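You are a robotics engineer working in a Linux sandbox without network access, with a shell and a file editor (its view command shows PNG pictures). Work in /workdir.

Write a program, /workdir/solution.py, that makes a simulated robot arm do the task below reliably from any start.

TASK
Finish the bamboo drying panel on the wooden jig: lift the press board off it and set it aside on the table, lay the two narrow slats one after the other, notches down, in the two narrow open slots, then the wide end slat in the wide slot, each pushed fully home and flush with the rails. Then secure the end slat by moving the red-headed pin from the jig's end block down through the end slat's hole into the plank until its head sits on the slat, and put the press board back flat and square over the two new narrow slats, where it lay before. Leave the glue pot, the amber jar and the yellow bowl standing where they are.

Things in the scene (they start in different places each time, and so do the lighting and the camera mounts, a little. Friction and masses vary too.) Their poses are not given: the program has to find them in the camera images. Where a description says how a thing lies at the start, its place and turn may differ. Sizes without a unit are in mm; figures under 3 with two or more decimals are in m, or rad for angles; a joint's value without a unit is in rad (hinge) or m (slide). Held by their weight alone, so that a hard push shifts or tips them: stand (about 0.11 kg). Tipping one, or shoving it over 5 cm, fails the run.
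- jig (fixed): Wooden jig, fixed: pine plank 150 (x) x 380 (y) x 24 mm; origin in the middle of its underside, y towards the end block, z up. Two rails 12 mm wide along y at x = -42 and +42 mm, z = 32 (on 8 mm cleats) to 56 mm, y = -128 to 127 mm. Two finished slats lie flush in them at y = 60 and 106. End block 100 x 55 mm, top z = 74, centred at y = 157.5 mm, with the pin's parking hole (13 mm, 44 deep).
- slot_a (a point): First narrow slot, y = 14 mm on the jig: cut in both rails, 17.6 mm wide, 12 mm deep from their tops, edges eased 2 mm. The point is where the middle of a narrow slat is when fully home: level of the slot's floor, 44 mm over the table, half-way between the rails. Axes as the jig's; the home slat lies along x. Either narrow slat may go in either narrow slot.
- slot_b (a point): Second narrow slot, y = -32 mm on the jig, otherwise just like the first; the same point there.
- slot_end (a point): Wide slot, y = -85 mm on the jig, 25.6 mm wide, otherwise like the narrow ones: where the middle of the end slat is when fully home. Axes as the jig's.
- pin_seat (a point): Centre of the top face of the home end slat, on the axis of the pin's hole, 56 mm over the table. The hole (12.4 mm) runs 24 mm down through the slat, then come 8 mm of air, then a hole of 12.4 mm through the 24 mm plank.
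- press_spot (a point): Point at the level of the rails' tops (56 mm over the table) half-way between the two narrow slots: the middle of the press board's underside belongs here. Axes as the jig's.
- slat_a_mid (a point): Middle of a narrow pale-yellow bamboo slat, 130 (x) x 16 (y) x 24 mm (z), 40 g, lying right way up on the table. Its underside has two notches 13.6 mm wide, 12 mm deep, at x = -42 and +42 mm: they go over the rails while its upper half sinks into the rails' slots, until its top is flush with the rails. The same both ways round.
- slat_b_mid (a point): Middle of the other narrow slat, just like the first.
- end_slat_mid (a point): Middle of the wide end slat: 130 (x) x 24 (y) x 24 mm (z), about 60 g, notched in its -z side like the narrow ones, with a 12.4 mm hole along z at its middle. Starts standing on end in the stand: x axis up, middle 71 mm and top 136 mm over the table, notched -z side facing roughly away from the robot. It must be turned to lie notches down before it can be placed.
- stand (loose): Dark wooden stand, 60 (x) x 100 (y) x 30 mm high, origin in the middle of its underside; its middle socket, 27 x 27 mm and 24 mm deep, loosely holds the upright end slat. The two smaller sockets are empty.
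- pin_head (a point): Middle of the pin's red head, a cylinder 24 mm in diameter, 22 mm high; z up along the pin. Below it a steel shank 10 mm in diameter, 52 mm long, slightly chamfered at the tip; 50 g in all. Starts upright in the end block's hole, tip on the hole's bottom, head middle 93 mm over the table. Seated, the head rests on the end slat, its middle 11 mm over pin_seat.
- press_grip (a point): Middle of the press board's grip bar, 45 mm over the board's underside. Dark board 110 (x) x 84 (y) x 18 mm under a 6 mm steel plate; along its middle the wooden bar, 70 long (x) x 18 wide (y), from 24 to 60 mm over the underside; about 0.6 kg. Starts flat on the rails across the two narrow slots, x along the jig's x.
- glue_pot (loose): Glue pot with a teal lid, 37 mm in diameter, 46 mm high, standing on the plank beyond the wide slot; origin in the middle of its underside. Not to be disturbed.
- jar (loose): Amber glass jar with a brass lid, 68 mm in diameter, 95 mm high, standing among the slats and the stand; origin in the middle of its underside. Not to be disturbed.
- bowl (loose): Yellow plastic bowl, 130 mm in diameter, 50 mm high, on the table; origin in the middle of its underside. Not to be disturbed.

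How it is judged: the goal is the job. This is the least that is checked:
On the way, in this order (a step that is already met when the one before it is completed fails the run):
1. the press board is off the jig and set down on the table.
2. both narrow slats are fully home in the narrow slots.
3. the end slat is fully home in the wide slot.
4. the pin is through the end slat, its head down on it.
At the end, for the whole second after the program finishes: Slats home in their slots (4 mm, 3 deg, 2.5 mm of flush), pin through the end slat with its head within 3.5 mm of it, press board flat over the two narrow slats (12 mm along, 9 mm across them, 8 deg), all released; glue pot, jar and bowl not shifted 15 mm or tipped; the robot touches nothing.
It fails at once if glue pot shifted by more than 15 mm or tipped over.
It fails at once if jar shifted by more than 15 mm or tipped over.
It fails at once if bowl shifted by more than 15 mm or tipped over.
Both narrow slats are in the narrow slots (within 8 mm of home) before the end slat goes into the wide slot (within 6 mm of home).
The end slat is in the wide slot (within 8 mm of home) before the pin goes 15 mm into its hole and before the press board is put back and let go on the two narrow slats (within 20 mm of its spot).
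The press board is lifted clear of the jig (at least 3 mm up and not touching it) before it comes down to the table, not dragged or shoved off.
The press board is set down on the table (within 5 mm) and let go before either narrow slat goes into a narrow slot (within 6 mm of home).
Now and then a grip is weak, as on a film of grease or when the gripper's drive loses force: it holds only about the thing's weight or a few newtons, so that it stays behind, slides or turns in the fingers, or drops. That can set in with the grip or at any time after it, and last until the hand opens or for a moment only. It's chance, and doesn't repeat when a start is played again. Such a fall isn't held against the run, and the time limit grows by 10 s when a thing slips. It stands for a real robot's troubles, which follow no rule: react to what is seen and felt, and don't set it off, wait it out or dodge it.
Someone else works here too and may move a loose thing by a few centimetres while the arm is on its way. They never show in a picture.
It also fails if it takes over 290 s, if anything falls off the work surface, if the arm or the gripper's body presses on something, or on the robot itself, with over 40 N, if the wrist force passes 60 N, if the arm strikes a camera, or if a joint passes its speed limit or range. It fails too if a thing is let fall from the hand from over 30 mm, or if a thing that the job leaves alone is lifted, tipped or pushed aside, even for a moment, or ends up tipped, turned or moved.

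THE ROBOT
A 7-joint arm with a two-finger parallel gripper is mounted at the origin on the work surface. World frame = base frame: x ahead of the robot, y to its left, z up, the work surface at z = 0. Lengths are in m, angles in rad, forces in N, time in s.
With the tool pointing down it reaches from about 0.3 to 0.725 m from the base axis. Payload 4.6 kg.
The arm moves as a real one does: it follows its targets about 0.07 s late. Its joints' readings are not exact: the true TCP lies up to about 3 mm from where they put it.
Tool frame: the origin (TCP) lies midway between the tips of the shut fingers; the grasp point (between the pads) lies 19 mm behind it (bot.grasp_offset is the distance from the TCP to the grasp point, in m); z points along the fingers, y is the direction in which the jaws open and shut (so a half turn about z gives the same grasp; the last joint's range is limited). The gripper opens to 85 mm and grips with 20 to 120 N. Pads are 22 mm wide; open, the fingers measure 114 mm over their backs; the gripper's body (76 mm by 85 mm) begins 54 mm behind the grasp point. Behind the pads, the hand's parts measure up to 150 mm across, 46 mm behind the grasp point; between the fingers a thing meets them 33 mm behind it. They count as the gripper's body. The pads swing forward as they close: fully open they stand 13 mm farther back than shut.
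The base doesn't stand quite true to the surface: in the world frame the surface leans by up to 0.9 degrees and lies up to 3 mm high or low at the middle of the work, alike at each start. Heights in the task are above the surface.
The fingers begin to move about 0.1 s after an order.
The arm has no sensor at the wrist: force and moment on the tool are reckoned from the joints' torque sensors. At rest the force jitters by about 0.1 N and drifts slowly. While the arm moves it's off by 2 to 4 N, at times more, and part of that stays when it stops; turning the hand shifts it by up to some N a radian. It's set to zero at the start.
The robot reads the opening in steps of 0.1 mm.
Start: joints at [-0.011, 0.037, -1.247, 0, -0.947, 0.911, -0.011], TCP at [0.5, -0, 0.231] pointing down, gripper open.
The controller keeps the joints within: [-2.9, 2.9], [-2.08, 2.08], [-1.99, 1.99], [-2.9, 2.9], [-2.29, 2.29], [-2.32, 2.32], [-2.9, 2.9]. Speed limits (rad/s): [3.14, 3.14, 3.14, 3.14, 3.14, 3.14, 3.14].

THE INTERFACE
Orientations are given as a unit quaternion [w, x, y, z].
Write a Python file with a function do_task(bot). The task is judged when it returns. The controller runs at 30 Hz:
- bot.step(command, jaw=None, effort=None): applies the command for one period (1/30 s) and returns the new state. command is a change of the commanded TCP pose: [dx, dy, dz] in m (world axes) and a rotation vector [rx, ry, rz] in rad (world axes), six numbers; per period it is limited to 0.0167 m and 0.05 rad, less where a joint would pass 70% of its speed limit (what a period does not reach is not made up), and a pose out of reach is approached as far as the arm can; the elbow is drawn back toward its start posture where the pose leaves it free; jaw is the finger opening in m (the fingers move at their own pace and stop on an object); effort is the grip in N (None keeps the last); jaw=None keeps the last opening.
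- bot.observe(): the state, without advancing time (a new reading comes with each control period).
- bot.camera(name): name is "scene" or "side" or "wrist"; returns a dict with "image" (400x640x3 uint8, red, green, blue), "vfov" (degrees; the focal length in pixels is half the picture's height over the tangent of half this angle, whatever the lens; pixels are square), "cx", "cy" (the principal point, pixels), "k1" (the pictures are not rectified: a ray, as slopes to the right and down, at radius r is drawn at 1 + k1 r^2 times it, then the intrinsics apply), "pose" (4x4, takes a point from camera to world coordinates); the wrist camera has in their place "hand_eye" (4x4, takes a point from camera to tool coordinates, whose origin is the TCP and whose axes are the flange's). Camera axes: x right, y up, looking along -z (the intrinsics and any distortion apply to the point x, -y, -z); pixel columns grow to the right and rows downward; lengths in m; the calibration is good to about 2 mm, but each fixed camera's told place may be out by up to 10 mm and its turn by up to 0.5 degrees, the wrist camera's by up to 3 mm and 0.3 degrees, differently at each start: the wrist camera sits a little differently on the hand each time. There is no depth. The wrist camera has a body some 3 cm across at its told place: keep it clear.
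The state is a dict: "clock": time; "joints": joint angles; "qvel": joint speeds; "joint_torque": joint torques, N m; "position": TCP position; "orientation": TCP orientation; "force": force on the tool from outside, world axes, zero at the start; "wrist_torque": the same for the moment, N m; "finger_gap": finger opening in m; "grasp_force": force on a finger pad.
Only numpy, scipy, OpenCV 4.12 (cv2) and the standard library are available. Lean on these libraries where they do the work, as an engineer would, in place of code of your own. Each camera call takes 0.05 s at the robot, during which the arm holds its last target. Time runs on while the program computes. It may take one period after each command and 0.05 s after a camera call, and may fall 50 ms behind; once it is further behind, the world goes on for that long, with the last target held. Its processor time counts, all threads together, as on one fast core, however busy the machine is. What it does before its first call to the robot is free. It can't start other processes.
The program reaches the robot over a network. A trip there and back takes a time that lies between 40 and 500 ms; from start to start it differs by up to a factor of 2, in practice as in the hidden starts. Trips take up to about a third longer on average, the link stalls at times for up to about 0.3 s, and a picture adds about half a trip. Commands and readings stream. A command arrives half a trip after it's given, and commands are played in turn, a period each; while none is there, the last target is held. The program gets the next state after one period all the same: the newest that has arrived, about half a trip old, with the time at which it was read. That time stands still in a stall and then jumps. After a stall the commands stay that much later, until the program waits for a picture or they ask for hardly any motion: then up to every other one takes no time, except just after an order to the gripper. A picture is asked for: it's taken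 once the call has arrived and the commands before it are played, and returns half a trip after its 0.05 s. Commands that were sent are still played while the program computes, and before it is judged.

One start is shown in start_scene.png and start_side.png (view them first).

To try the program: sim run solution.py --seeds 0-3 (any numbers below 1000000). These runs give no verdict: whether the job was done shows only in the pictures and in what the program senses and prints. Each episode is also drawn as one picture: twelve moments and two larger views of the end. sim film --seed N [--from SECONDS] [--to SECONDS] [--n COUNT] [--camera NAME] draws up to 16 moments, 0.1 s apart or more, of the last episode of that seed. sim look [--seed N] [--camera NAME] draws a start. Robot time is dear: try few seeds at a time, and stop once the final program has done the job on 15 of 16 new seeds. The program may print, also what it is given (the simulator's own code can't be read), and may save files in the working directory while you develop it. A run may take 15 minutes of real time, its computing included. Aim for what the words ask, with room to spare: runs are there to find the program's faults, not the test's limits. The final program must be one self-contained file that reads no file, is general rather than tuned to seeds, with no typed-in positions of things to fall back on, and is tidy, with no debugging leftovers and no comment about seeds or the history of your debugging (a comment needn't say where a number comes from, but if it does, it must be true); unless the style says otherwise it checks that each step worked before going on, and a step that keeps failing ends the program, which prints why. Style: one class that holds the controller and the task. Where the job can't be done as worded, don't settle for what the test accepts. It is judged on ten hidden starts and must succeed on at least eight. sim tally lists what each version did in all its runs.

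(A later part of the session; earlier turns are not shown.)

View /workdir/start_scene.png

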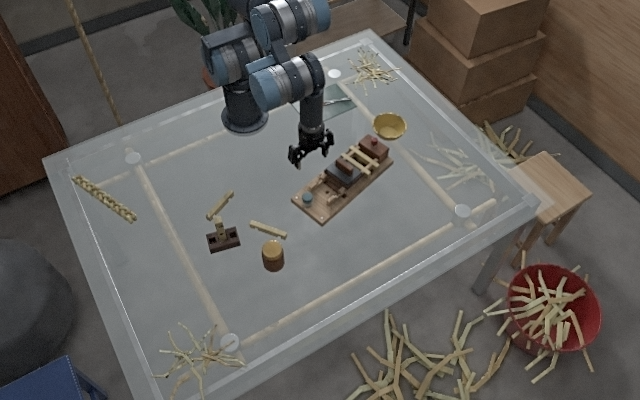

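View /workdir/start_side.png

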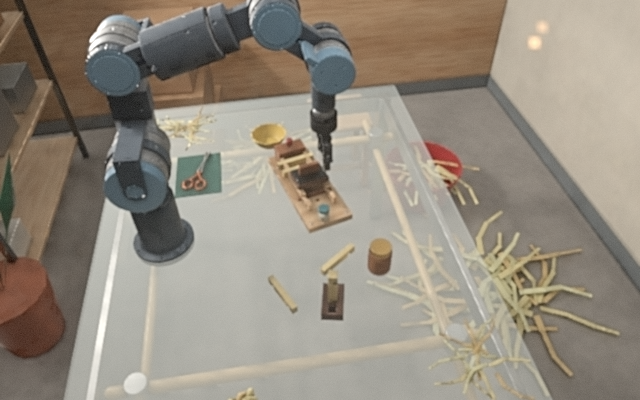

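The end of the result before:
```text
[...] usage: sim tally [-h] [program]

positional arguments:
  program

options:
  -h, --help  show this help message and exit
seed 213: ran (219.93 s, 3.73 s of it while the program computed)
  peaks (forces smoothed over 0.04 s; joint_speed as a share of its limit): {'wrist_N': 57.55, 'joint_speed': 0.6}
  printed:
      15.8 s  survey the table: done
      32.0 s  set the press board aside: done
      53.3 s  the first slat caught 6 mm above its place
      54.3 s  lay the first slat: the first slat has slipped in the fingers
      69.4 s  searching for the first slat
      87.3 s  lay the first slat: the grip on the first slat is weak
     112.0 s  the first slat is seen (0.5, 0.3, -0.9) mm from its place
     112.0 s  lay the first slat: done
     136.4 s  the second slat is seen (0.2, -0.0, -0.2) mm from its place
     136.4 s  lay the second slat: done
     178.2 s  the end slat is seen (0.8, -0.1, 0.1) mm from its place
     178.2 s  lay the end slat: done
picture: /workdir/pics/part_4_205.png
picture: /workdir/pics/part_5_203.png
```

```bash
cd /workdir && sim tally | tail -30; cat final.txt | head -220; ls pics | tail -30
```

View /workdir/pics/part_2_207.png

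```bash
cd /workdir && cat solution.py
```

```text
versions 1-3: 8 runs
version 4, dev.py: 1 runs, on seeds 0; peak wrist force 24 N, highest fall 0 mm, largest shift of a thing to be left alone 0 mm
version 5, dev.py: 7 runs, on seeds 0-6; peak wrist force 33 N, highest fall 0 mm, largest shift of a thing to be left alone 0 mm
version 6, dev.py: 4 runs, on seeds 1,3,6-7; peak wrist force 57 N, highest fall 0 mm, largest shift of a thing to be left alone 0 mm
version 7, f1.py: 1 runs, on seeds 8; peak wrist force 32 N, highest fall 40 mm, largest shift of a thing to be left alone 0 mm
version 8, f2.py: 2 runs, on seeds 11-12; peak wrist force 29 N, highest fall 80 mm, largest shift of a thing to be left alone 0 mm
version 9, f1.py: 2 runs, on seeds 9-10; peak wrist force 30 N, highest fall 31 mm, largest shift of a thing to be left alone 0 mm
version 10, f2.py: 1 runs, on seeds 12; peak wrist force 25 N, highest fall 42 mm, largest shift of a thing to be left alone 0 mm
version 11, f3.py: 1 runs, on seeds 13; peak wrist force 27 N, highest fall 29 mm, largest shift of a thing to be left alone 0 mm
version 12, f1.py: 1 runs, on seeds 11; peak wrist force 26 N, highest fall 80 mm, largest shift of a thing to be left alone 0 mm
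version 13, solution.py: 8 runs, on seeds 100-107; peak wrist force 38 N, highest fall 14 mm, largest shift of a thing to be left alone 0 mm
version 14, f1.py: 3 runs, on seeds 100,102,104; peak wrist force 3 N, highest fall 0 mm, largest shift of a thing to be left alone 0 mm
version 15, solution.py as it stands: 16 runs, on seeds 200-215; peak wrist force 58 N, highest fall 27 mm, largest shift of a thing to be left alone 2 mm
seed 200: ran (138.61 s, 2.3 s of it while the program computed)
  peaks (forces smoothed over 0.04 s; joint_speed as a share of its limit): {'wrist_N': 27.65, 'joint_speed': 0.58}
  printed:
      14.4 s  survey the table: done
      28.7 s  set the press board aside: done
      49.2 s  the first slat is seen (0.3, -0.5, -0.6) mm from its place
      49.2 s  lay the first slat: done
      67.8 s  the second slat is seen (0.3, 0.1, -0.1) mm from its place
      67.8 s  lay the second slat: done
     103.1 s  the end slat is seen (0.1, 0.2, 0.1) mm from its place
     103.1 s  lay the end slat: done
     122.2 s  the pin is seen (0.7, 0.7, -0.9) mm from its place
     122.2 s  set the pin: done
     137.2 s  the press board is seen (0.9, -0.0, -2.0) mm from its place
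     137.2 s  put the press board back: done
seed 201: ran (160.81 s, 3.37 s of it while the program computed)
  peaks (forces smoothed over 0.04 s; joint_speed as a share of its limit): {'wrist_N': 27.63, 'joint_speed': 0.54}
  printed:
      15.1 s  survey the table: done
      29.4 s  set the press board aside: done
      50.5 s  the first slat is seen (0.6, 0.5, -0.2) mm from its place
      50.5 s  lay the first slat: done
      70.8 s  the second slat is seen (0.5, 0.5, -0.1) mm from its place
      70.8 s  lay the second slat: done
     112.1 s  the end slat is seen (0.8, 0.5, 0.2) mm from its place
     112.1 s  lay the end slat: done
     130.8 s  the pin is seen (0.1, 0.8, -2.6) mm from its place
     130.8 s  set the pin: done
     139.1 s  put the press board back: the press board left the fingers
     140.2 s  searching for the press board
     159.4 s  the press board is seen (1.2, -0.2, -1.6) mm from its place
     159.4 s  put the press board back: done
seed 202: ran (173.47 s, 2.73 s of it while the program computed)
  peaks (forces smoothed over 0.04 s; joint_speed as a share of its limit): {'wrist_N': 24.91, 'joint_speed': 0.69}
  printed:
      15.0 s  survey the table: done
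      28.9 s  set the press board aside: done
      51.6 s  the first slat is seen (0.6, -0.3, -0.6) mm from its place
      51.6 s  lay the first slat: done
      86.5 s  the second slat is seen (0.7, -0.1, -0.4) mm from its place
      86.5 s  lay the second slat: done
     116.7 s  lay the end slat: the end slat has slipped in the fingers
     136.9 s  the end slat is seen (0.3, 0.2, -0.7) mm from its place
     136.9 s  lay the end slat: done
     156.4 s  the pin is seen (0.5, 0.7, -1.9) mm from its place
     156.4 s  set the pin: done
     172.0 s  the press board is seen (0.3, 0.2, -2.1) mm from its place
     172.0 s  put the press board back: done
seed 203: ran (188.84 s, 3.65 s of it while the program computed)
  peaks (forces smoothed over 0.04 s; joint_speed as a share of its limit): {'wrist_N': 38.94, 'joint_speed': 0.47}; upsets: ['slat_a was moved 23 mm at 30.8 s']
  printed:
      14.9 s  survey the table: done
      29.2 s  set the press board aside: done
      43.0 s  lay the first slat: the first slat has slipped in the fingers
      58.6 s  searching for the first slat
      82.6 s  the first slat is seen (0.5, -0.4, -0.5) mm from its place
      82.6 s  lay the first slat: done
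     115.5 s  the second slat is seen (0.5, 0.1, -0.8) mm from its place
     115.5 s  lay the second slat: done
     152.2 s  the end slat is seen (0.3, 0.1, -1.0) mm from its place
     152.2 s  lay the end slat: done
     171.9 s  the pin is seen (0.3, 0.6, -3.6) mm from its place
     171.9 s  set the pin: done
     187.4 s  the press board is seen (1.4, -0.5, -2.3) mm from its place
     187.4 s  put the press board back: done
seed 204: ran (152.82 s, 2.51 s of it while the program computed)
  peaks (forces smoothed over 0.04 s; joint_speed as a share of its limit): {'wrist_N': 30.66, 'joint_speed': 0.51}
  printed:
      14.9 s  survey the table: done
      31.4 s  set the press board aside: done
      54.0 s  the first slat is seen (0.3, 0.2, -0.7) mm from its place
      54.0 s  lay the first slat: done
      75.6 s  the second slat is seen (-0.4, 0.1, -0.3) mm from its place
      75.6 s  lay the second slat: done
     116.5 s  the end slat is seen (0.4, 0.0, -0.3) mm from its place
     116.5 s  lay the end slat: done
     135.5 s  the pin is seen (0.6, 0.5, -2.5) mm from its place
     135.5 s  set the pin: done
     151.4 s  the press board is seen (2.3, -0.5, 1.6) mm from its place
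     151.4 s  put the press board back: done
seed 205: ran (202.45 s, 3.17 s of it while the program computed)
  peaks (forces smoothed over 0.04 s; joint_speed as a share of its limit): {'wrist_N': 25.39, 'joint_speed': 0.47}; upsets: ['slat_a was moved 21 mm at 36.3 s']
  printed:
      15.5 s  survey the table: done
      34.9 s  set the press board aside: done
      58.9 s  the first slat is seen (0.5, 0.2, -0.5) mm from its place
      58.9 s  lay the first slat: done
      83.8 s  the second slat is seen (0.4, 0.5, -1.1) mm from its place
      83.8 s  lay the second slat: done
     119.0 s  lay the end slat: the end slat has slipped in the fingers
     133.5 s  searching for the end slat
     161.3 s  the end slat is seen (0.6, -0.4, 0.2) mm from its place
     161.3 s  lay the end slat: done
     183.5 s  the pin is seen (0.9, 0.4, -0.2) mm from its place
     183.5 s  set the pin: done
     200.9 s  the press board is seen (0.2, 0.2, -2.0) mm from its place
     200.9 s  put the press board back: done
seed 206: ran (173.9 s, 3.27 s of it while the program computed)
  peaks (forces smoothed over 0.04 s; joint_speed as a share of its limit): {'wrist_N': 31.38, 'joint_speed': 0.52}; upsets: ['slat_a was moved 22 mm at 29.5 s']
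  printed:
      14.8 s  survey the table: done
      28.7 s  set the press board aside: done
      65.1 s  the first slat is seen (0.0, -0.1, -0.6) mm from its place
      65.1 s  lay the first slat: done
      86.4 s  the second slat is seen (0.4, 0.1, -0.4) mm from its place
      86.4 s  lay the second slat: done
     126.3 s  the end slat is seen (0.5, 0.1, -0.4) mm from its place
     126.3 s  lay the end slat: done
     144.7 s  the pin is seen (0.4, 0.9, -2.7) mm from its place
     144.7 s  set the pin: done
     153.0 s  put the press board back: the press board left the fingers
     153.9 s  searching for the press board
     172.5 s  the press board is seen (1.2, 0.3, -2.5) mm from its place
     172.5 s  put the press board back: done
seed 207: ran (203.82 s, 5.83 s of it while the program computed)
  peaks (forces smoothed over 0.04 s; joint_speed as a share of its limit): {'wrist_N': 23.75, 'joint_speed': 0.55}; upsets: ['slat_a was moved 16 mm at 31.2 s']
  printed:
      14.9 s  survey the table: done
      29.5 s  set the press board aside: done
      51.4 s  the first slat is seen (0.4, 0.1, -0.7) mm from its place
      51.4 s  lay the first slat: done
      75.2 s  the second slat is seen (0.4, -0.1, -0.2) mm from its place
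      75.2 s  lay the second slat: done
      90.5 s  lay the end slat: the grip on the end slat is weak
      91.4 s  searching for the end slat
     124.6 s  lay the end slat: the end slat has slipped in the fingers
     135.7 s  searching for the end slat
     150.4 s  lay the end slat: the end slat has slipped in the fingers
     161.4 s  searching for the end slat
     176.2 s  lay the end slat: the end slat has slipped in the fingers
     187.4 s  searching for the end slat
     202.5 s  lay the end slat: the end slat has slipped in the fingers
     202.5 s  stopped: could not lay the end slat in 5 tries, because the end slat has slipped in the fingers
seed 208: ran (157.29 s, 2.22 s of it while the program computed)
  peaks (forces smoothed over 0.04 s; joint_speed as a share of its limit): {'wrist_N': 27.14, 'joint_speed': 0.52}
  printed:
      15.2 s  survey the table: done
      30.5 s  set the press board aside: done
      51.6 s  the first slat is seen (0.5, -0.4, -1.4) mm from its place
      51.6 s  lay the first slat: done
      73.3 s  the second slat is seen (0.5, -0.5, -1.7) mm from its place
      73.3 s  lay the second slat: done
     118.1 s  the end slat is seen (0.5, -0.7, -0.9) mm from its place
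     118.1 s  lay the end slat: done
     138.7 s  the pin is seen (0.9, 0.5, -0.6) mm from its place
     138.7 s  set the pin: done
     155.8 s  the press board is seen (1.3, 0.1, -1.8) mm from its place
     155.8 s  put the press board back: done
seed 209: ran (201.75 s, 2.37 s of it while the program computed)
  peaks (forces smoothed over 0.04 s; joint_speed as a share of its limit): {'wrist_N': 28.96, 'joint_speed': 0.48}
  printed:
      15.7 s  survey the table: done
      32.1 s  set the press board aside: done
      57.2 s  the first slat is seen (0.8, -0.2, -1.6) mm from its place
      57.2 s  lay the first slat: done
      71.9 s  lay the second slat: the second slat has slipped in the fingers
      83.1 s  lay the second slat: the second slat has slipped in the fingers
     110.9 s  the second slat is seen (0.6, 0.0, -0.8) mm from its place
     110.9 s  lay the second slat: done
     157.5 s  the end slat is seen (0.2, -0.4, 0.1) mm from its place
     157.5 s  lay the end slat: done
     179.9 s  the pin is seen (0.7, 0.4, -0.8) mm from its place
     179.9 s  set the pin: done
     200.3 s  the press board is seen (1.5, -0.1, -1.4) mm from its place
     200.3 s  put the press board back: done
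seed 210: ran (158.94 s, 2.56 s of it while the program computed)
  peaks (forces smoothed over 0.04 s; joint_speed as a share of its limit): {'wrist_N': 29.56, 'joint_speed': 0.47}; upsets: ['slat_a was moved 23 mm at 33.0 s']
  printed:
      15.6 s  survey the table: done
      31.8 s  set the press board aside: done
      53.9 s  the first slat is seen (0.6, 0.4, -0.1) mm from its place
      53.9 s  lay the first slat: done
      76.5 s  the second slat is seen (0.5, 0.5, -0.0) mm from its place
      76.5 s  lay the second slat: done
     119.7 s  the end slat is seen (0.5, -0.1, -0.2) mm from its place
     119.7 s  lay the end slat: done
     140.8 s  the pin is seen (0.4, 1.2, -3.1) mm from its place
     140.8 s  set the pin: done
     157.5 s  the press board is seen (1.5, -0.4, -1.4) mm from its place
     157.5 s  put the press board back: done
seed 211: ran (167.1 s, 2.41 s of it while the program computed)
  peaks (forces smoothed over 0.04 s; joint_speed as a share of its limit): {'wrist_N': 35.55, 'joint_speed': 0.61}; upsets: ['slat_a was moved 22 mm at 33.3 s']
  printed:
      16.1 s  survey the table: done
      31.9 s  set the press board aside: done
      55.4 s  the first slat is seen (0.3, -0.3, -1.1) mm from its place
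      55.4 s  lay the first slat: done
      80.9 s  the second slat is seen (0.4, -0.6, -1.0) mm from its place
      80.9 s  lay the second slat: done
     127.3 s  the end slat is seen (0.7, -0.3, 0.3) mm from its place
     127.3 s  lay the end slat: done
     148.9 s  the pin is seen (0.8, 0.4, -1.4) mm from its place
     148.9 s  set the pin: done
     165.6 s  the press board is seen (0.9, 0.2, -1.8) mm from its place
     165.6 s  put the press board back: done
seed 212: ran (164.45 s, 2.37 s of it while the program computed)
  peaks (forces smoothed over 0.04 s; joint_speed as a share of its limit): {'wrist_N': 29.72, 'joint_speed': 0.66}
  printed:
      15.8 s  survey the table: done
      31.3 s  set the press board aside: done
      56.3 s  the first slat is seen (0.6, -0.1, -1.0) mm from its place
      56.3 s  lay the first slat: done
      80.8 s  the second slat is seen (0.2, 0.1, -0.1) mm from its place
      80.8 s  lay the second slat: done
     123.4 s  the end slat is seen (0.5, -0.5, 0.1) mm from its place
     123.4 s  lay the end slat: done
     146.6 s  the pin is seen (0.8, 0.3, -1.6) mm from its place
     146.6 s  set the pin: done
     162.9 s  the press board is seen (1.6, -0.3, -1.3) mm from its place
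     162.9 s  put the press board back: done
seed 213: ran (219.93 s, 3.73 s of it while the program computed)
  peaks (forces smoothed over 0.04 s; joint_speed as a share of its limit): {'wrist_N': 57.55, 'joint_speed': 0.6}
  printed:
      15.8 s  survey the table: done
      32.0 s  set the press board aside: done
      53.3 s  the first slat caught 6 mm above its place
      54.3 s  lay the first slat: the first slat has slipped in the fingers
      69.4 s  searching for the first slat
      87.3 s  lay the first slat: the grip on the first slat is weak
     112.0 s  the first slat is seen (0.5, 0.3, -0.9) mm from its place
film_55_207.png
film_55_208.png
film_55_209.png
film_55_210.png
film_55_211.png
film_55_212.png
film_55_213.png
film_55_214.png
film_55_215.png
film_7_1.png
film_7_2.png
film_7_3.png
film_7_4.png
film_7_5.png
film_7_6.png
film_8_0.png
film_9_0.png
look_1.png
look_2.png
look_3.png
look_4.png
look_5.png
look_6.png
look_7.png
part_0_0.png
part_1_103.png
part_2_207.png
part_3_213.png
part_4_205.png
part_5_203.png
```

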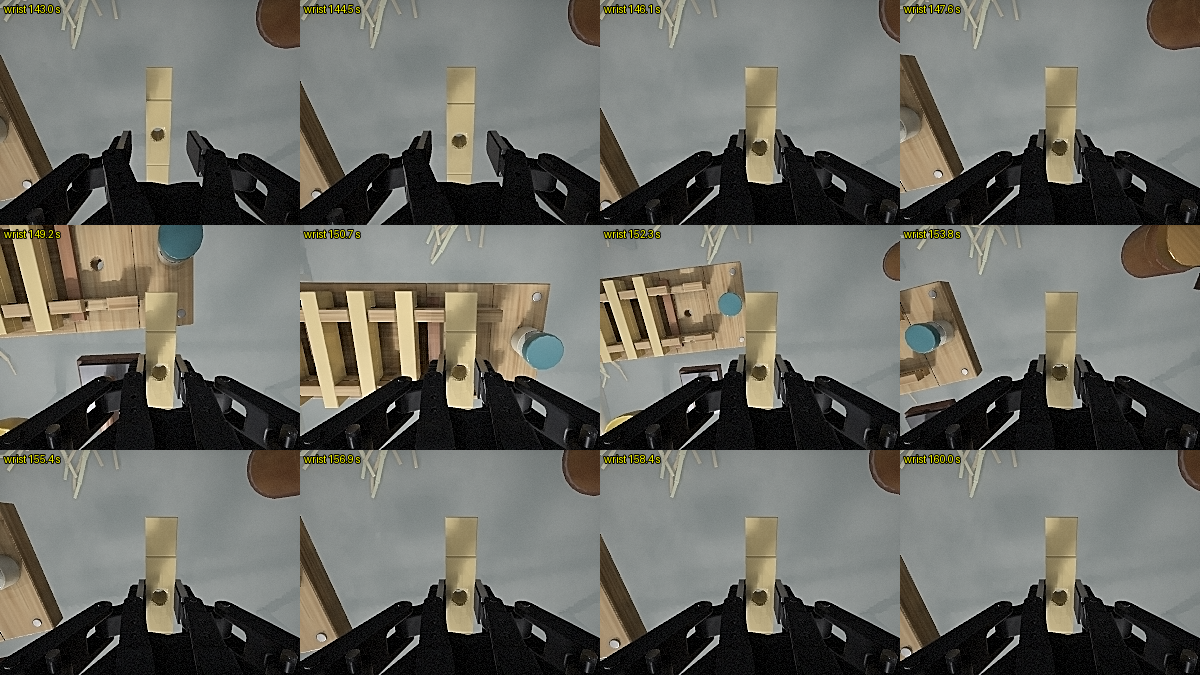

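```text
"""Finish the bamboo drying panel with one arm and its wrist camera.

Things are found by matching coloured outlines in top-down maps made from the
wrist pictures, then measured by fitting the edges of their models. A held thing
and the jig are measured in the same picture just before they are put together.

Lengths are in mm, angles in rad, forces in N. Poses are 4x4 matrices in the table
frame: the base frame, levelled to the work surface once the jig has been measured.
"""
from itertools import combinations, product
from types import SimpleNamespace

import cv2
import numpy as np
from scipy.ndimage import uniform_filter1d
from scipy.optimize import least_squares
from scipy.spatial import cKDTree
from scipy.spatial.transform import Rotation, Slerp

cv2.setNumThreads(1)
DEG = np.pi / 180
RATE = 30
TRIES = 5


# ---------------------------------------------------------------- geometry

def pose(x=0.0, y=0.0, z=0.0, rx=0.0, ry=0.0, rz=0.0):
    """Pose from a position and a rotation vector."""
    matrix = np.eye(4)
    matrix[:3, :3] = Rotation.from_rotvec([rx, ry, rz]).as_matrix()
    matrix[:3, 3] = x, y, z
    return matrix


def inv(matrix):
    return np.linalg.inv(matrix)


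def apply(matrix, points):
    return np.asarray(points) @ matrix[:3, :3].T + matrix[:3, 3]


def difference(a, b):
    """Position and rotation vector of pose b as seen from pose a."""
    relative = inv(a) @ b
    return np.r_[relative[:3, 3], Rotation.from_matrix(relative[:3, :3]).as_rotvec()]


def heading(matrix):
    return np.arctan2(matrix[1, 0], matrix[0, 0])


def bearing(matrix):
    return np.arctan2(matrix[1, 3], matrix[0, 3])


def wrap(angle):
    return (angle + np.pi) % (2 * np.pi) - np.pi


def at_height(matrix, z):
    return pose(z=z - matrix[2, 3]) @ matrix


def footing(matrix):
    """The level pose on the table under a pose."""
    return pose(*matrix[:2, 3], rz=heading(matrix))


def facing_out(matrix):
    """Of the two ways round of a symmetric thing, the one whose x points away from the robot."""
    return matrix @ pose(rz=np.pi * (abs(wrap(heading(matrix) - bearing(matrix))) > np.pi / 2))


def between(a, b, share):
    """Tool pose part of the way from a to b, turning the way round that the last joint allows."""
    yaws = [bearing(t) + wrap(heading(t) - bearing(t)) for t in (a, b)]
    tilts = Rotation.from_matrix([(pose(rz=-yaw) @ t)[:3, :3] for yaw, t in zip(yaws, (a, b))])
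    place = a[:3, 3] + share * (b - a)[:3, 3]
    tilt = Slerp([0, 1], tilts)(share).as_rotvec()
    return pose(*place, rz=np.interp(share, [0, 1], yaws)) @ pose(0, 0, 0, *tilt)


def box(x0, x1, y0, y1, z0, z1):
    return np.array([[x0, y0, z0], [x1, y1, z1]], float)


def corners(solid):
    return np.array(list(product(*solid.T)))


def box_distance(points, boxes):
    """Distance from each point to the nearest of the boxes, zero inside."""
    outside = np.maximum(boxes[:, None, 0] - points, points - boxes[:, None, 1])
    return np.linalg.norm(np.maximum(outside, 0), axis=2).min(axis=0)


def model(look, boxes=(), cylinders=(), spacing=4.0, colour=None, hulls=(), effort=None):
    """Describe a thing made of boxes and of (radius, z0, z1) cylinders about its z axis.

    `look` is its top view, `hulls` are the convex parts that show `colour` and are
    gripped with `effort`. Each edge point has its edge's direction, the normals of the
    two faces that meet there, and the widths of those faces. A cylinder's side has no
    width: it shows as an edge only where it is the outline.
    """
    axes, rows, solids = np.eye(3), [], list(boxes)
    for solid in boxes:
        size = solid[1] - solid[0]
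        for (i, j), (a, b) in product(combinations(range(3), 2), product((0, 1), repeat=2)):
            k = 3 - i - j
            first, second = axes[i] * (2 * a - 1), axes[j] * (2 * b - 1)
            count = max(int(size[k] / spacing), 1)
            along = solid[0, k] + size[k] * (np.arange(count) + 0.5) / count
            points = axes[i] * solid[a, i] + axes[j] * solid[b, j] + along[:, None] * axes[k]
            nudge = 0.2 * (first - second)
            free = np.minimum(*(box_distance(points + n, np.array(boxes)) for n in (nudge, -nudge)))
            rows += [np.r_[p, axes[k], first, second, size[j], size[i]] for p in points[free > 0]]
    for radius, z0, z1 in cylinders:
        solids.append(box(*np.tile([-0.7 * radius, 0.7 * radius], 2), z0, z1))
        for angle in np.arange(0, 360, 12) * DEG:
            out, before, after = (pose(rz=angle + a * DEG)[:3, 0] for a in (0, -6, 6))
            tangent = np.cross(axes[2], out)
            for z, sign in ((z0, -1), (z1, 1)):
                rows.append(np.r_[radius * out + z * axes[2], tangent, sign * axes[2], out,
                                  2 * radius, z1 - z0])
            rows += [np.r_[radius * out + z * axes[2], axes[2], before, after, 0, 0]
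                     for z in np.arange(z0 + 1, z1, spacing / 2)]
    rows = np.array(rows)
    tops = [[x, y, high[2]] for low, high in solids
            for x in np.arange(low[0], high[0], 18) for y in np.arange(low[1], high[1], 18)]
    return SimpleNamespace(boxes=np.array(solids), points=rows[:, :3], tangents=rows[:, 3:6],
                           normals=rows[:, 6:12].reshape(-1, 2, 3), widths=rows[:, 12:],
                           cloud=np.r_[rows[::4, :3], tops], look=look, colour=colour,
                           hulls=hulls, effort=effort)


# ---------------------------------------------------------------- the things

# Colour classes as ranges of hue (degrees, from -60), saturation and value.
COLOURS = {
    "bamboo": ((37, 0.22, 0.15), (54, 0.52, 1)),
    "warm": ((-10, 0.2, 0.08), (55, 1, 1)),
    "brown": ((-10, 0.14, 0.07), (27, 1, 0.45)),
    "amber": ((24, 0.41, 0.15), (40, 1, 1)),
    "yellow": ((38, 0.45, 0.2), (65, 1, 1)),
    "red": ((-30, 0.12, 0.08), (11, 1, 1)),
    "teal": ((165, 0.2, 0.15), (215, 1, 1)),
    "grey": ((-60, 0, 0.2), (300, 0.18, 1)),
    "dark": ((-60, 0, 0), (300, 1, 0.36)),
}


def patch(colour, z, size, border=0, y=0, weight=1.0):
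    """Part of a top view: a rectangle (x, y size) or a disc (diameter) of one colour at
    height z, around which a border of the given width lacks that colour."""
    return SimpleNamespace(colour=colour, z=z, size=np.atleast_1d(size) / 2, border=border,
                           y=y, weight=weight)


def slat_model(width):
    boxes = [box(-65, 65, -width / 2, width / 2, 0, 12)]
    boxes += [box(a, b, -width / 2, width / 2, -12, 0)
              for a, b in ((-65, -48.8), (-35.2, 35.2), (48.8, 65))]
    return model([patch("bamboo", 20, (130, width), 14)], boxes, spacing=2.5,
                 colour="bamboo", hulls=[corners(b) for b in boxes], effort=30)


def jig_model():
    look = [patch("warm", 24, (150, 380), 20, weight=0.7)]
    look += [patch("bamboo", 56, (130, 16), 12, y=y, weight=0.25) for y in (60, 106)]
    finished = [box(-65, 65, y - 8, y + 8, 32, 56) for y in (60, 106)]
    boxes = [box(-75, 75, -190, 190, 0, 24), box(-50, 50, 130, 185, 24, 74)] + finished
    for x in (-42, 42):
        boxes.append(box(x - 6, x + 6, -128, 127, 32, 44))
        boxes += [box(x - 6, x + 6, a, b, 44, 56)
                  for a, b in ((-128, -97.8), (-72.2, -40.8), (-23.2, 5.2), (22.8, 127))]
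    return model(look, boxes, colour="bamboo", hulls=[corners(b) for b in finished])


def board_model():
    look = [patch("warm", 58, (70, 18), 12, weight=0.6), patch("dark", 20, (110, 84), 12, weight=0.6)]
    bar = box(-35, 35, -9, 9, 24, 60)
    return model(look, [box(-55, 55, -42, 42, 0, 18), box(-50, 50, -37, 37, 18, 24), bar],
                 spacing=3, colour="warm", hulls=[corners(bar)], effort=50)


def pin_model():
    head = [apply(pose(rz=a * DEG), [12, 0, z]) for a in range(0, 360, 20) for z in (-10.5, 10.5)]
    return model([patch("red", 14, 24, 10)], cylinders=[(11.7, -10.5, 10.5), (5, -62.5, -11)],
                 colour="red", hulls=[np.array(head)], effort=30)


def is_slat(shape):
    return shape is NARROW_SLAT or shape is END_SLAT


def nearest_roll(where):
    """The quarter turns about its length that a slat has been given from notches down."""
    return max(ROLLS, key=lambda roll: roll[2, :3] @ where[2, :3])


def resting(shape, turn):
    """Pose in which a thing, turned so, rests on the table."""
    return pose(z=-apply(turn, shape.points)[:, 2].min()) @ turn


JIG, BOARD, PIN = jig_model(), board_model(), pin_model()
NARROW_SLAT, END_SLAT = slat_model(16), slat_model(24)
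STAND = model([patch("brown", 28, (60, 100), 12), patch("bamboo", 130, (24, 24), 10, weight=0.5)],
              [box(-30, 30, -50, 50, 0, 30)])
# These are only kept clear of, so their models are a little larger than they are.
POT = model([patch("teal", 70, 37, 8)], cylinders=[(20, 0, 47)], spacing=20)
JAR = model([patch("amber", 95, 66, 14, weight=0.7), patch("warm", 50, 66, 25, weight=0.5)],
            cylinders=[(38, 0, 97)], spacing=20)
BOWL = model([patch("yellow", 48, 128, 15)], cylinders=[(69, 0, 52)], spacing=20)
SLAT_ON_END = [patch("bamboo", z, (24, 20), 10, weight=0.45) for z in (70, 128)]

# Places on the jig.
NARROW_SLOTS = (pose(0, 14, 44), pose(0, -32, 44))
WIDE_SLOT = pose(0, -85, 44)
PRESS_SPOT = pose(0, -9, 56)
PIN_PARKED = pose(0, 157.5, 93)
PIN_SEATED = pose(0, -85, 67)

# A slat's ways of resting on the table and in the stand.
NOTCHES_DOWN = pose(z=12)
ON_END = pose(z=65, ry=-90 * DEG)
IN_STAND = pose(z=6) @ ON_END
ROLLS = [pose(rx=a * DEG) for a in (0, 90, 180, 270)]
FLIPS = [np.eye(4), pose(rz=np.pi)]

# How far a fitted pose may stray from its guess: x, y, z and the turns about them.
LYING = np.array([10, 10, 1, 0.3 * DEG, 0.3 * DEG, 10 * DEG])
STANDING = np.array([1, 4, 4, 4 * DEG, 2 * DEG, 2 * DEG])
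LOOSE = np.array([10, 10, 10, 10 * DEG, 10 * DEG, 10 * DEG])
FIXED = np.array([1.5, 1.5, 1, 0.1 * DEG, 0.1 * DEG, 0.3 * DEG])
HELD = np.array([3, 1, 0.3, 0.2 * DEG, 0.5 * DEG, 0.5 * DEG])
SLIPPING = np.array([5, 0.7, 5, 0.2 * DEG, 5 * DEG, 0.4 * DEG])
MOUNT = np.array([2, 2, 2, 0.2 * DEG, 0.2 * DEG, 0.2 * DEG])

HALF_TURN = np.arange(0, 180, 6) * DEG
FULL_TURN = np.arange(0, 360, 6) * DEG
WORK_CENTRE, WORK_REACH = np.array([530, -50]), (290, 530)


# ---------------------------------------------------------------- the robot

DOWN = pose(rx=np.pi)
SHOULDER = np.array([0, 0, 295])
WRIST = np.array([0, 0, -368])
TRAVEL_HEIGHT = 165
LOW_LIFT = 14  # too low for a thing to roll over if it drops
STIFFNESS_TIMES_RADIUS = 9000  # the arm yields 1 mm to about 18 N at 500 mm from its base
CONTACT_FORCE = 30

# The gripper's body, the camera and the wrist, in the tool frame.
HAND_BODY = np.array([box(-38, 38, -43, 43, -330, -73), box(35, 85, -30, 10, -175, -123),
                      box(-70, 70, -80, 80, -440, -300)])


def finger_boxes(gap):
    """Boxes around the fingers and their links in the tool frame, at an opening."""
    half, tip = gap / 2, -13 * (gap / 85) ** 2.7
    right = [box(-11, 11, half, half + 14.5, tip - 38, tip),
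             box(-14, 14, half + 1, half + 30, tip - 50, tip - 34),
             box(-19, 19, half + 1, 63 + gap / 7, -90, tip - 47),
             box(-19, 19, 0.45 * half, half + 1, -90, -70)]
    return np.array(right + [np.sort(b * [1, -1, 1], axis=0) for b in right])


# Ways in which a thing can slide or turn between the pads, in the tool frame.
SLIDES = [pose(x) for x in (-18, -10, -5, 5, 10, 18)] + [pose(z=8), pose(z=15)]
SWINGS = [pose(z=-10, ry=a * DEG) @ pose(z=10) for a in (-60, -40, -20, 20, 40, 60)]

# Grips are tool poses in a thing's own frame, the preferred ones first.
BOARD_GRIPS = [flip @ pose(z=32) @ DOWN for flip in FLIPS]
# Along the pin if it stands, aslant if it lies: the hand then leans the other way to set it.
PIN_GRIPS = [pose(z=-7, rz=turn * DEG) @ DOWN for turn in (0, 180, 45, -45, 90, -90, 135, -135)]
PIN_GRIPS += [pose(z=z, ry=-lean * DEG) @ DOWN @ flip
              for flip in FLIPS for lean in (20, 32, 42, 50) for z in (-2, -6, 2)]
# From above and between the rails, so that the slat can go straight into a slot.
SLOT_GRIPS = [flip @ pose(x, 0, -4) @ DOWN for x in (0, -8, 8, -16, 16) for flip in FLIPS]
# Anywhere along the slat, whichever side is up.
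RESCUE_GRIPS = [roll @ flip @ pose(x, 0, z, ry=tilt * DEG) @ DOWN
                for tilt in (0, 20, -20) for z in (0, 4) for x in (0, -20, 20, -40, 40)
                for roll in ROLLS for flip in FLIPS]
# Aslant near the +x end: the hand leans one way with the slat on end, the other with it lying.
TIPPING_GRIPS = [pose(25, ry=(90 - lean) * DEG) @ DOWN @ flip
                 for flip in FLIPS for lean in (45, 40, 35)]
RAISING_GRIPS = [roll @ pose(25, 0, 4, ry=(90 - lean) * DEG) @ DOWN @ flip
                 for flip in FLIPS for lean in (45, 50) for roll in ROLLS]


class PanelBuilder:
    """The arm's controller, its eyes, and the steps of the job.

    A check that fails raises RuntimeError. The step is then begun again from what is seen.
    """

    def __init__(self, bot):
        self.bot = bot
        self.state = bot.observe()
        self.level = np.eye(4)  # base frame to table frame
        self.command = self.base_pose(self.state)
        self.hand_eye = None
        self.things = {}
        self.held = None
        self.in_hand = None  # pose of the held thing in the tool frame
        self.held_gap = None

    def say(self, text):
        print(f"{self.state['clock']:6.1f} s  {text}")

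    @staticmethod
    def require(condition, trouble):
        if not condition:
            raise RuntimeError(trouble)

    # ------------------------------------------------------------ arm and gripper

    @staticmethod
    def base_pose(state):
        turn = Rotation.from_quat(state["orientation"], scalar_first=True)
        return pose(*1000 * np.asarray(state["position"]), *turn.as_rotvec())

    @property
    def tool(self):
        return self.level @ self.command

    @property
    def gap(self):
        return 1000 * self.state["finger_gap"]

    @property
    def lag(self):
        """How far the command is ahead of the last reading."""
        return (self.command - self.base_pose(self.state))[:3, 3]

    @property
    def at_rest(self):
        return np.abs(self.state["qvel"]).max() < 0.012

    def send(self, target):
        """Command a tool pose for one period, and notice when the held thing has left the fingers."""
        target = inv(self.level) @ target
        turn = Rotation.from_matrix(target[:3, :3] @ self.command[:3, :3].T).as_rotvec()
        self.state = self.bot.step(np.r_[(target - self.command)[:3, 3] / 1000, turn])
        self.command = target
        if self.held and self.gap < 9:
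            thing, self.held = self.held, None
            thing.pose, thing.lost = self.level @ self.base_pose(self.state) @ self.in_hand, True
            raise RuntimeError(f"the {thing.name} left the fingers")

    def hold(self, periods):
        """Stand still, and return the mean force on the tool."""
        forces = []
< truncated lines 358-957 >
...over = at_height(above, max(self.tool[2, 3], above[2, 3]))
        self.move(between(self.tool, over, 0.5), over, speed=200)
        if -over[2, 2] < np.cos(15 * DEG):
            self.look()  # leaning the hand can outrun the joints: take up the true pose
        self.move(above, speed=200)
        before = thing.pose
        self.require(self.measure([self.look()], thing, *self.steady(thing))
                     and np.linalg.norm((thing.pose - before)[:3, 3]) < 7,
                     f"the {thing.name} is no longer where it was")

        goal = thing.pose @ grip
        self.move(goal @ standoff, speed=60)
        # The fingertips could land on the thing, or at the end on what it rests on.
        marks = [13] if thing.shape is BOARD or self.on_end(thing) else [13, distance]
        short = self.feel((goal - self.tool)[:3, 3], marks)
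        self.require(short < 5, f"the fingers met something beside the {thing.name}")
        if short > 0.5:
            self.move(self.tool @ pose(z=-3), speed=60)
        self.set_jaws(0, thing.shape.effort)
        thing.lost = abs(self.gap - self.width(thing.shape, grip)) > slack
        self.require(not thing.lost, f"the fingers missed the {thing.name}")
        self.held, self.in_hand, self.held_gap = thing, inv(self.tool) @ thing.pose, self.gap

    def pick(self, thing, grips, lift):
        """Grasp a thing and lift it. If the grip does not hold, leave it where it was."""
        self.grasp(thing, grips)
        home = thing.pose
        try:
            self.rise(lift, speed=60)
            self.check_held(self.look())
            self.require(self.state["grasp_force"] > 0.8 * thing.shape.effort,
                         f"the grip on the {thing.name} is weak")
        except RuntimeError:
            if self.held:
                self.feel((0, 0, -lift))
                self.release()
            thing.pose, thing.lost = home, lift > LOW_LIFT
            raise

    def release(self, lost=False):
        """Open the fingers and draw them back."""
        thing, self.held = self.held, None
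        thing.pose, thing.lost = self.tool @ self.in_hand, lost
        self.set_jaws(self.held_gap + (14 if thing.shape is not BOARD else 30))
        self.move(self.tool @ pose(z=-55), speed=150)

    def set_down(self, goal):
        """Lower the held thing until it rests, about where the tool pose says, and let go."""
        self.check_held(self.look())
        self.move(pose(z=5) @ goal, speed=100)
        landed = self.feel((0, 0, -11)) > 0.5
        self.release(lost=not landed)

    def transfer(self, thing, grips, rest, next_grips=None, lift=LOW_LIFT):
        """Pick a thing up and leave it on free table, resting as `rest`."""
        self.pick(thing, grips, lift)
        goal = self.free_spot(rest, thing.pose[:2, 3], next_grips)
        self.carry(goal)
        self.set_down(goal)

    def put_away(self):
        """Put down a thing that may hang anyhow in the fingers. It turns flat as it meets the table."""
        thing, grasped = self.held, self.in_hand
        hang = 55 if thing.shape is BOARD else 100
        spots = np.mgrid[340:620:20, -400:401:20].reshape(2, -1).T
        spots = spots[np.abs(np.hypot(*spots.T) - 510) < 110]
        room = np.minimum(cKDTree(self.obstacles(thing)[:, :2]).query(spots)[0], 135)
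        spot = spots[np.argmax(room - 0.05 * np.linalg.norm(spots - self.tool[:2, 3], axis=1))]
        goal = pose(*spot, hang + 5, rz=np.arctan2(spot[1], spot[0])) @ DOWN
        self.in_hand = np.eye(4)
        self.carry(goal, load=box(-85, 85, -45, 45, -30, hang)[None])
        self.move(goal, speed=100)

        view = self.look()
        hanging = [self.tool @ slide @ swing @ grasped
                   for slide, swing in product([pose()] + SLIDES, [pose()] + SWINGS)]
        shown, where = max(((self.overlap([view], thing.shape, w), w) for w in hanging), key=lambda r: r[0])
        if shown > 0.75 and thing.shape is not PIN:
            self.rise(min(0, 25 - apply(where, thing.shape.points)[:, 2].min()), speed=60)
        if thing.shape is not BOARD:
            self.set_jaws(0, 20, wait=False)
        self.feel((0, 0, 4 - self.tool[2, 3]), limit=10)
        self.release(lost=True)

    def measure_jig(self, view):
        """Take up the arm's own error here: the jig is fixed, but seems to shift with the arm's pose."""
        self.measure([view], self.things["jig"], FIXED, (5, 3, 2))

    def bring(self, place, lift):
        """Bring the held thing to `lift` above a place on the jig, seeing both in one picture."""
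        def goal():
            return self.jig @ pose(z=lift) @ place @ inv(self.in_hand)

        self.carry(pose(z=8) @ goal())
        self.move(pose(z=8) @ goal(), speed=100)
        for count in range(5):
            view = self.look()
            self.check_held(view)
            self.measure_jig(view)
            error = np.abs(difference(self.tool, goal())[:3]).max()
            self.move(goal(), speed=60)
            if count and error < 1:
                return
        raise RuntimeError(f"the {self.held.name} does not settle over its place")

    def insert(self, place, depth, ledge):
        """Push the held thing `depth` into its place on the jig, and let go.

        It may catch at the mouth or `ledge` deeper. It is then tried a little aside.
        """
        self.bring(place, depth + 5)
        start, stroke = self.tool, depth + 11
        for x, y in ((0, 0), (-0.8, 0), (0.8, 0), (0, -0.8), (0, 0.8), (-1.6, 0), (1.6, 0)):
            self.move(pose(*self.jig[:3, :3] @ [x, y, 0]) @ start, speed=60)
            gone = stroke - self.feel((0, 0, -stroke), 5 + np.array([0, ledge, depth, depth + 5]))
            short = depth + 5 - gone
            if short < 4:
                return self.release()
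            self.say(f"the {self.held.name} caught {short:.0f} mm above its place")
            self.rise(gone, speed=60)
            self.check_held(self.look())
        raise RuntimeError(f"the {self.held.name} does not go in")

    def is_at(self, thing, place, across=3.0, high=2.5, turn=2.5 * DEG):
        """Whether a thing is at a place on the jig. The pin may be turned anyhow, the rest half round."""
        relative = inv(self.jig @ place) @ thing.pose
        along = thing.shape is PIN or abs(relative[0, 0]) > np.cos(turn)
        return (np.abs(relative[:2, 3]).max() < across and -6 < relative[2, 3] < high
                and relative[2, 2] > np.cos(turn * (2 if thing.shape is PIN else 1)) and along)

    def confirm(self, thing, place, **tolerances):
        """Look from two places at a thing just let go, to see that it is at its place on the jig."""
        aside = facing_out(footing(self.jig @ place)) @ pose(-30, -60, TRAVEL_HEIGHT) @ DOWN
        views = [self.look(), self.look_from(aside)]
        self.measure_jig(views[0])
        spread = np.array([3, 3, 4, 1 * DEG, 2 * DEG, 2 * DEG])
        thing.lost = not (self.measure(views, thing, spread) and self.is_at(thing, place, **tolerances))
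        self.require(not thing.lost, f"the {thing.name} is not at its place")
        x, y, z = (inv(self.jig @ place) @ thing.pose)[:3, 3]
        self.say(f"the {thing.name} is seen ({x:.1f}, {y:.1f}, {z:.1f}) mm from its place")

    def way_round(self, place, turns):
        """Of the turns of a place on the jig, the one that suits the arm and the held thing best."""
        points = self.obstacles(self.held)

        def merit(turned):
            tool = self.jig @ turned @ inv(self.in_hand)
            room = min(self.clearance(tool, points, self.held_gap + 14), 3)
            askew = abs(wrap(heading(tool) - heading(facing_out(self.jig))))
            return 100 * self.reachable(tool) + 5 * room - askew

        return max((place @ pose(rz=turn) for turn in turns), key=merit)

    # ------------------------------------------------------------ the job

    def survey(self):
        """Find everything, level the frame to the table and calibrate the wrist camera."""
        self.things = {}
        views = [self.look_from(pose(x, y, 370) @ DOWN)
                 for x, y in ((430, -280), (590, -310), (590, 30), (400, 260))]
        rough, score = self.locate(views, JIG.look, WORK_CENTRE, WORK_REACH, FULL_TURN)
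        self.require(score > 0.4, "the jig is not to be seen")
        close = [self.look_from(facing_out(rough) @ pose(rz=turn * DEG) @ pose(-30, 0, z) @ DOWN)
                 for turn, z in ((80, 230), (-70, 200), (0, TRAVEL_HEIGHT))]
        found, agreement = self.fit(views + close, JIG, rough, LOOSE, (8, 5, 3, 2, 2),
                                    [(BOARD, rough @ PRESS_SPOT)], calibrate=True)
        self.require(agreement > 0.6, "the jig's edges do not fit its model")
        self.level = footing(found) @ inv(found) @ self.level
        self.add("jig", JIG, footing(found))
        self.add("press board", BOARD, self.jig @ PRESS_SPOT)
        self.add("pin", PIN, self.jig @ PIN_PARKED)
        where, score = self.locate(views + close, POT.look, self.jig[:2, 3], 220)
        self.require(score > 0.2, "the glue pot is not to be seen")
        self.add("pot", POT, where @ pose(z=24))
        for name, shape, yaws, rest in (
                ("bowl", BOWL, (0,), pose()),
                ("stand", STAND, HALF_TURN, pose()),
                ("first slat", NARROW_SLAT, HALF_TURN, NOTCHES_DOWN),
                ("second slat", NARROW_SLAT, HALF_TURN, NOTCHES_DOWN),
                ("jar", JAR, (0,), pose())):
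            where, score = self.locate(views, shape.look, WORK_CENTRE, WORK_REACH, yaws, self.vacant(None, 20))
            if score > 0.35:
                self.add(name, shape, facing_out(where) @ rest)
            else:
                self.require(shape is JAR or shape is BOWL, f"the {name} is not to be seen")
                self.say(f"the {name} is not in the work area")
        self.measure(views, self.things["stand"], LYING, (12, 8, 5, 3, 2))
        self.add("end slat", END_SLAT, self.things["stand"].pose @ IN_STAND)

    def clear_board(self):
        board = self.things["press board"]
        self.find(board)
        if not self.on_table(board):
            board.pose = facing_out(board.pose)
            self.transfer(board, BOARD_GRIPS, pose())
            self.find(board)
        self.require(self.on_table(board), "the press board does not lie on the table")

    def turn_notches_down(self, slat):
        """Leave a slat on the table with its notches down and room to grasp it, however it lies."""
        def grasps(grips):
            return self.choose_grip(slat.shape, slat.pose, grips, self.obstacles(slat))

        for _ in range(4):
            if self.on_end(slat):
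                slat.pose = slat.pose @ FLIPS[int(slat.pose[2, 0] < 0)]
                self.transfer(slat, TIPPING_GRIPS, NOTCHES_DOWN, SLOT_GRIPS, lift=38)
            elif abs((slat.pose @ inv(nearest_roll(slat.pose)))[2, 1]) > 0.35:
                # Caught on an edge: closing level jaws on it turns it one way or the other.
                level = pose(rx=np.arctan2(-slat.pose[2, 1], slat.pose[2, 2]))
                self.grasp(slat, [level @ grip for grip in RESCUE_GRIPS], slack=15)
                self.rise(30, speed=60)
                self.put_away()
            elif slat.pose[2, 2] > 0.7:
                if grasps(SLOT_GRIPS) and abs(slat.pose[2, 0]) < 0.1:
                    return
                self.transfer(slat, RESCUE_GRIPS, NOTCHES_DOWN, SLOT_GRIPS, lift=30)
            else:
                if not grasps(RAISING_GRIPS):
                    slat.pose = slat.pose @ FLIPS[1]
                if grasps(RAISING_GRIPS):
                    self.transfer(slat, RAISING_GRIPS, ON_END, TIPPING_GRIPS)
                else:
                    rest = resting(slat.shape, nearest_roll(slat.pose))
                    self.transfer(slat, RESCUE_GRIPS, rest, RAISING_GRIPS, lift=30)
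            self.find(slat)
        raise RuntimeError(f"the {slat.name} does not come to lie notches down")

    def lay_slat(self, slat, slot):
        self.find(slat)
        if self.is_at(slat, slot):
            return
        self.turn_notches_down(slat)
        slat.pose = facing_out(slat.pose)
        self.pick(slat, SLOT_GRIPS, LOW_LIFT if self.on_table(slat) else 30)
        self.insert(self.way_round(slot, (0, np.pi)), depth=24, ledge=12)
        self.confirm(slat, slot)

    def set_pin(self):
        pin = self.things["pin"]
        self.find(pin)
        if self.is_at(pin, PIN_SEATED):
            return
        # The pin is round: give it the turn that its grips expect.
        if pin.pose[2, 2] > 0.99:
            pin.pose = pose(*pin.pose[:3, 3], rz=heading(facing_out(self.jig)))
        else:
            pin.pose = pin.pose @ pose(rz=np.arctan2(-pin.pose[2, 1], -pin.pose[2, 0]))
        self.pick(pin, PIN_GRIPS, 56)
        # Aim half-way between the hole in the slat and the hole in the plank.
        play = np.clip(difference(self.jig @ WIDE_SLOT, self.things["end slat"].pose)[:2], -0.8, 0.8)
        self.insert(self.way_round(pose(*play / 2) @ PIN_SEATED, FULL_TURN[::3]), depth=52, ledge=32)
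        self.confirm(pin, PIN_SEATED)

    def return_board(self):
        board, tolerances = self.things["press board"], {"across": 5, "high": 5, "turn": 4 * DEG}
        self.find(board)
        if self.is_at(board, PRESS_SPOT, **tolerances):
            return
        board.pose = facing_out(board.pose)
        self.pick(board, BOARD_GRIPS, LOW_LIFT)
        self.bring(self.way_round(PRESS_SPOT, (0, np.pi)), 6)
        self.feel((0, 0, -12))
        self.release()
        self.confirm(board, PRESS_SPOT, **tolerances)

    def attempt(self, title, step, *arguments):
        """Do a step, beginning it again with an empty hand whenever one of its checks fails."""
        for count in range(TRIES):
            try:
                if self.held:
                    self.put_away()
                elif count:
                    self.set_jaws(np.clip(self.gap + 8, 30, 85))
                    self.move(self.tool @ pose(z=-40), speed=100)
                step(*arguments)
                self.say(f"{title}: done")
                return
            except RuntimeError as error:
                trouble = str(error)
                self.say(f"{title}: {trouble}")
        raise RuntimeError(f"could not {title} in {TRIES} tries, because {trouble}")

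    def run(self):
        self.attempt("survey the table", self.survey)
        self.attempt("set the press board aside", self.clear_board)
        for name, slot in zip(("first slat", "second slat", "end slat"), (*NARROW_SLOTS, WIDE_SLOT)):
            self.attempt(f"lay the {name}", self.lay_slat, self.things[name], slot)
        self.attempt("set the pin", self.set_pin)
        self.attempt("put the press board back", self.return_board)


def do_task(bot):
    builder = PanelBuilder(bot)
    try:
        builder.run()
    except RuntimeError as reason:
        builder.say(f"stopped: {reason}")
```

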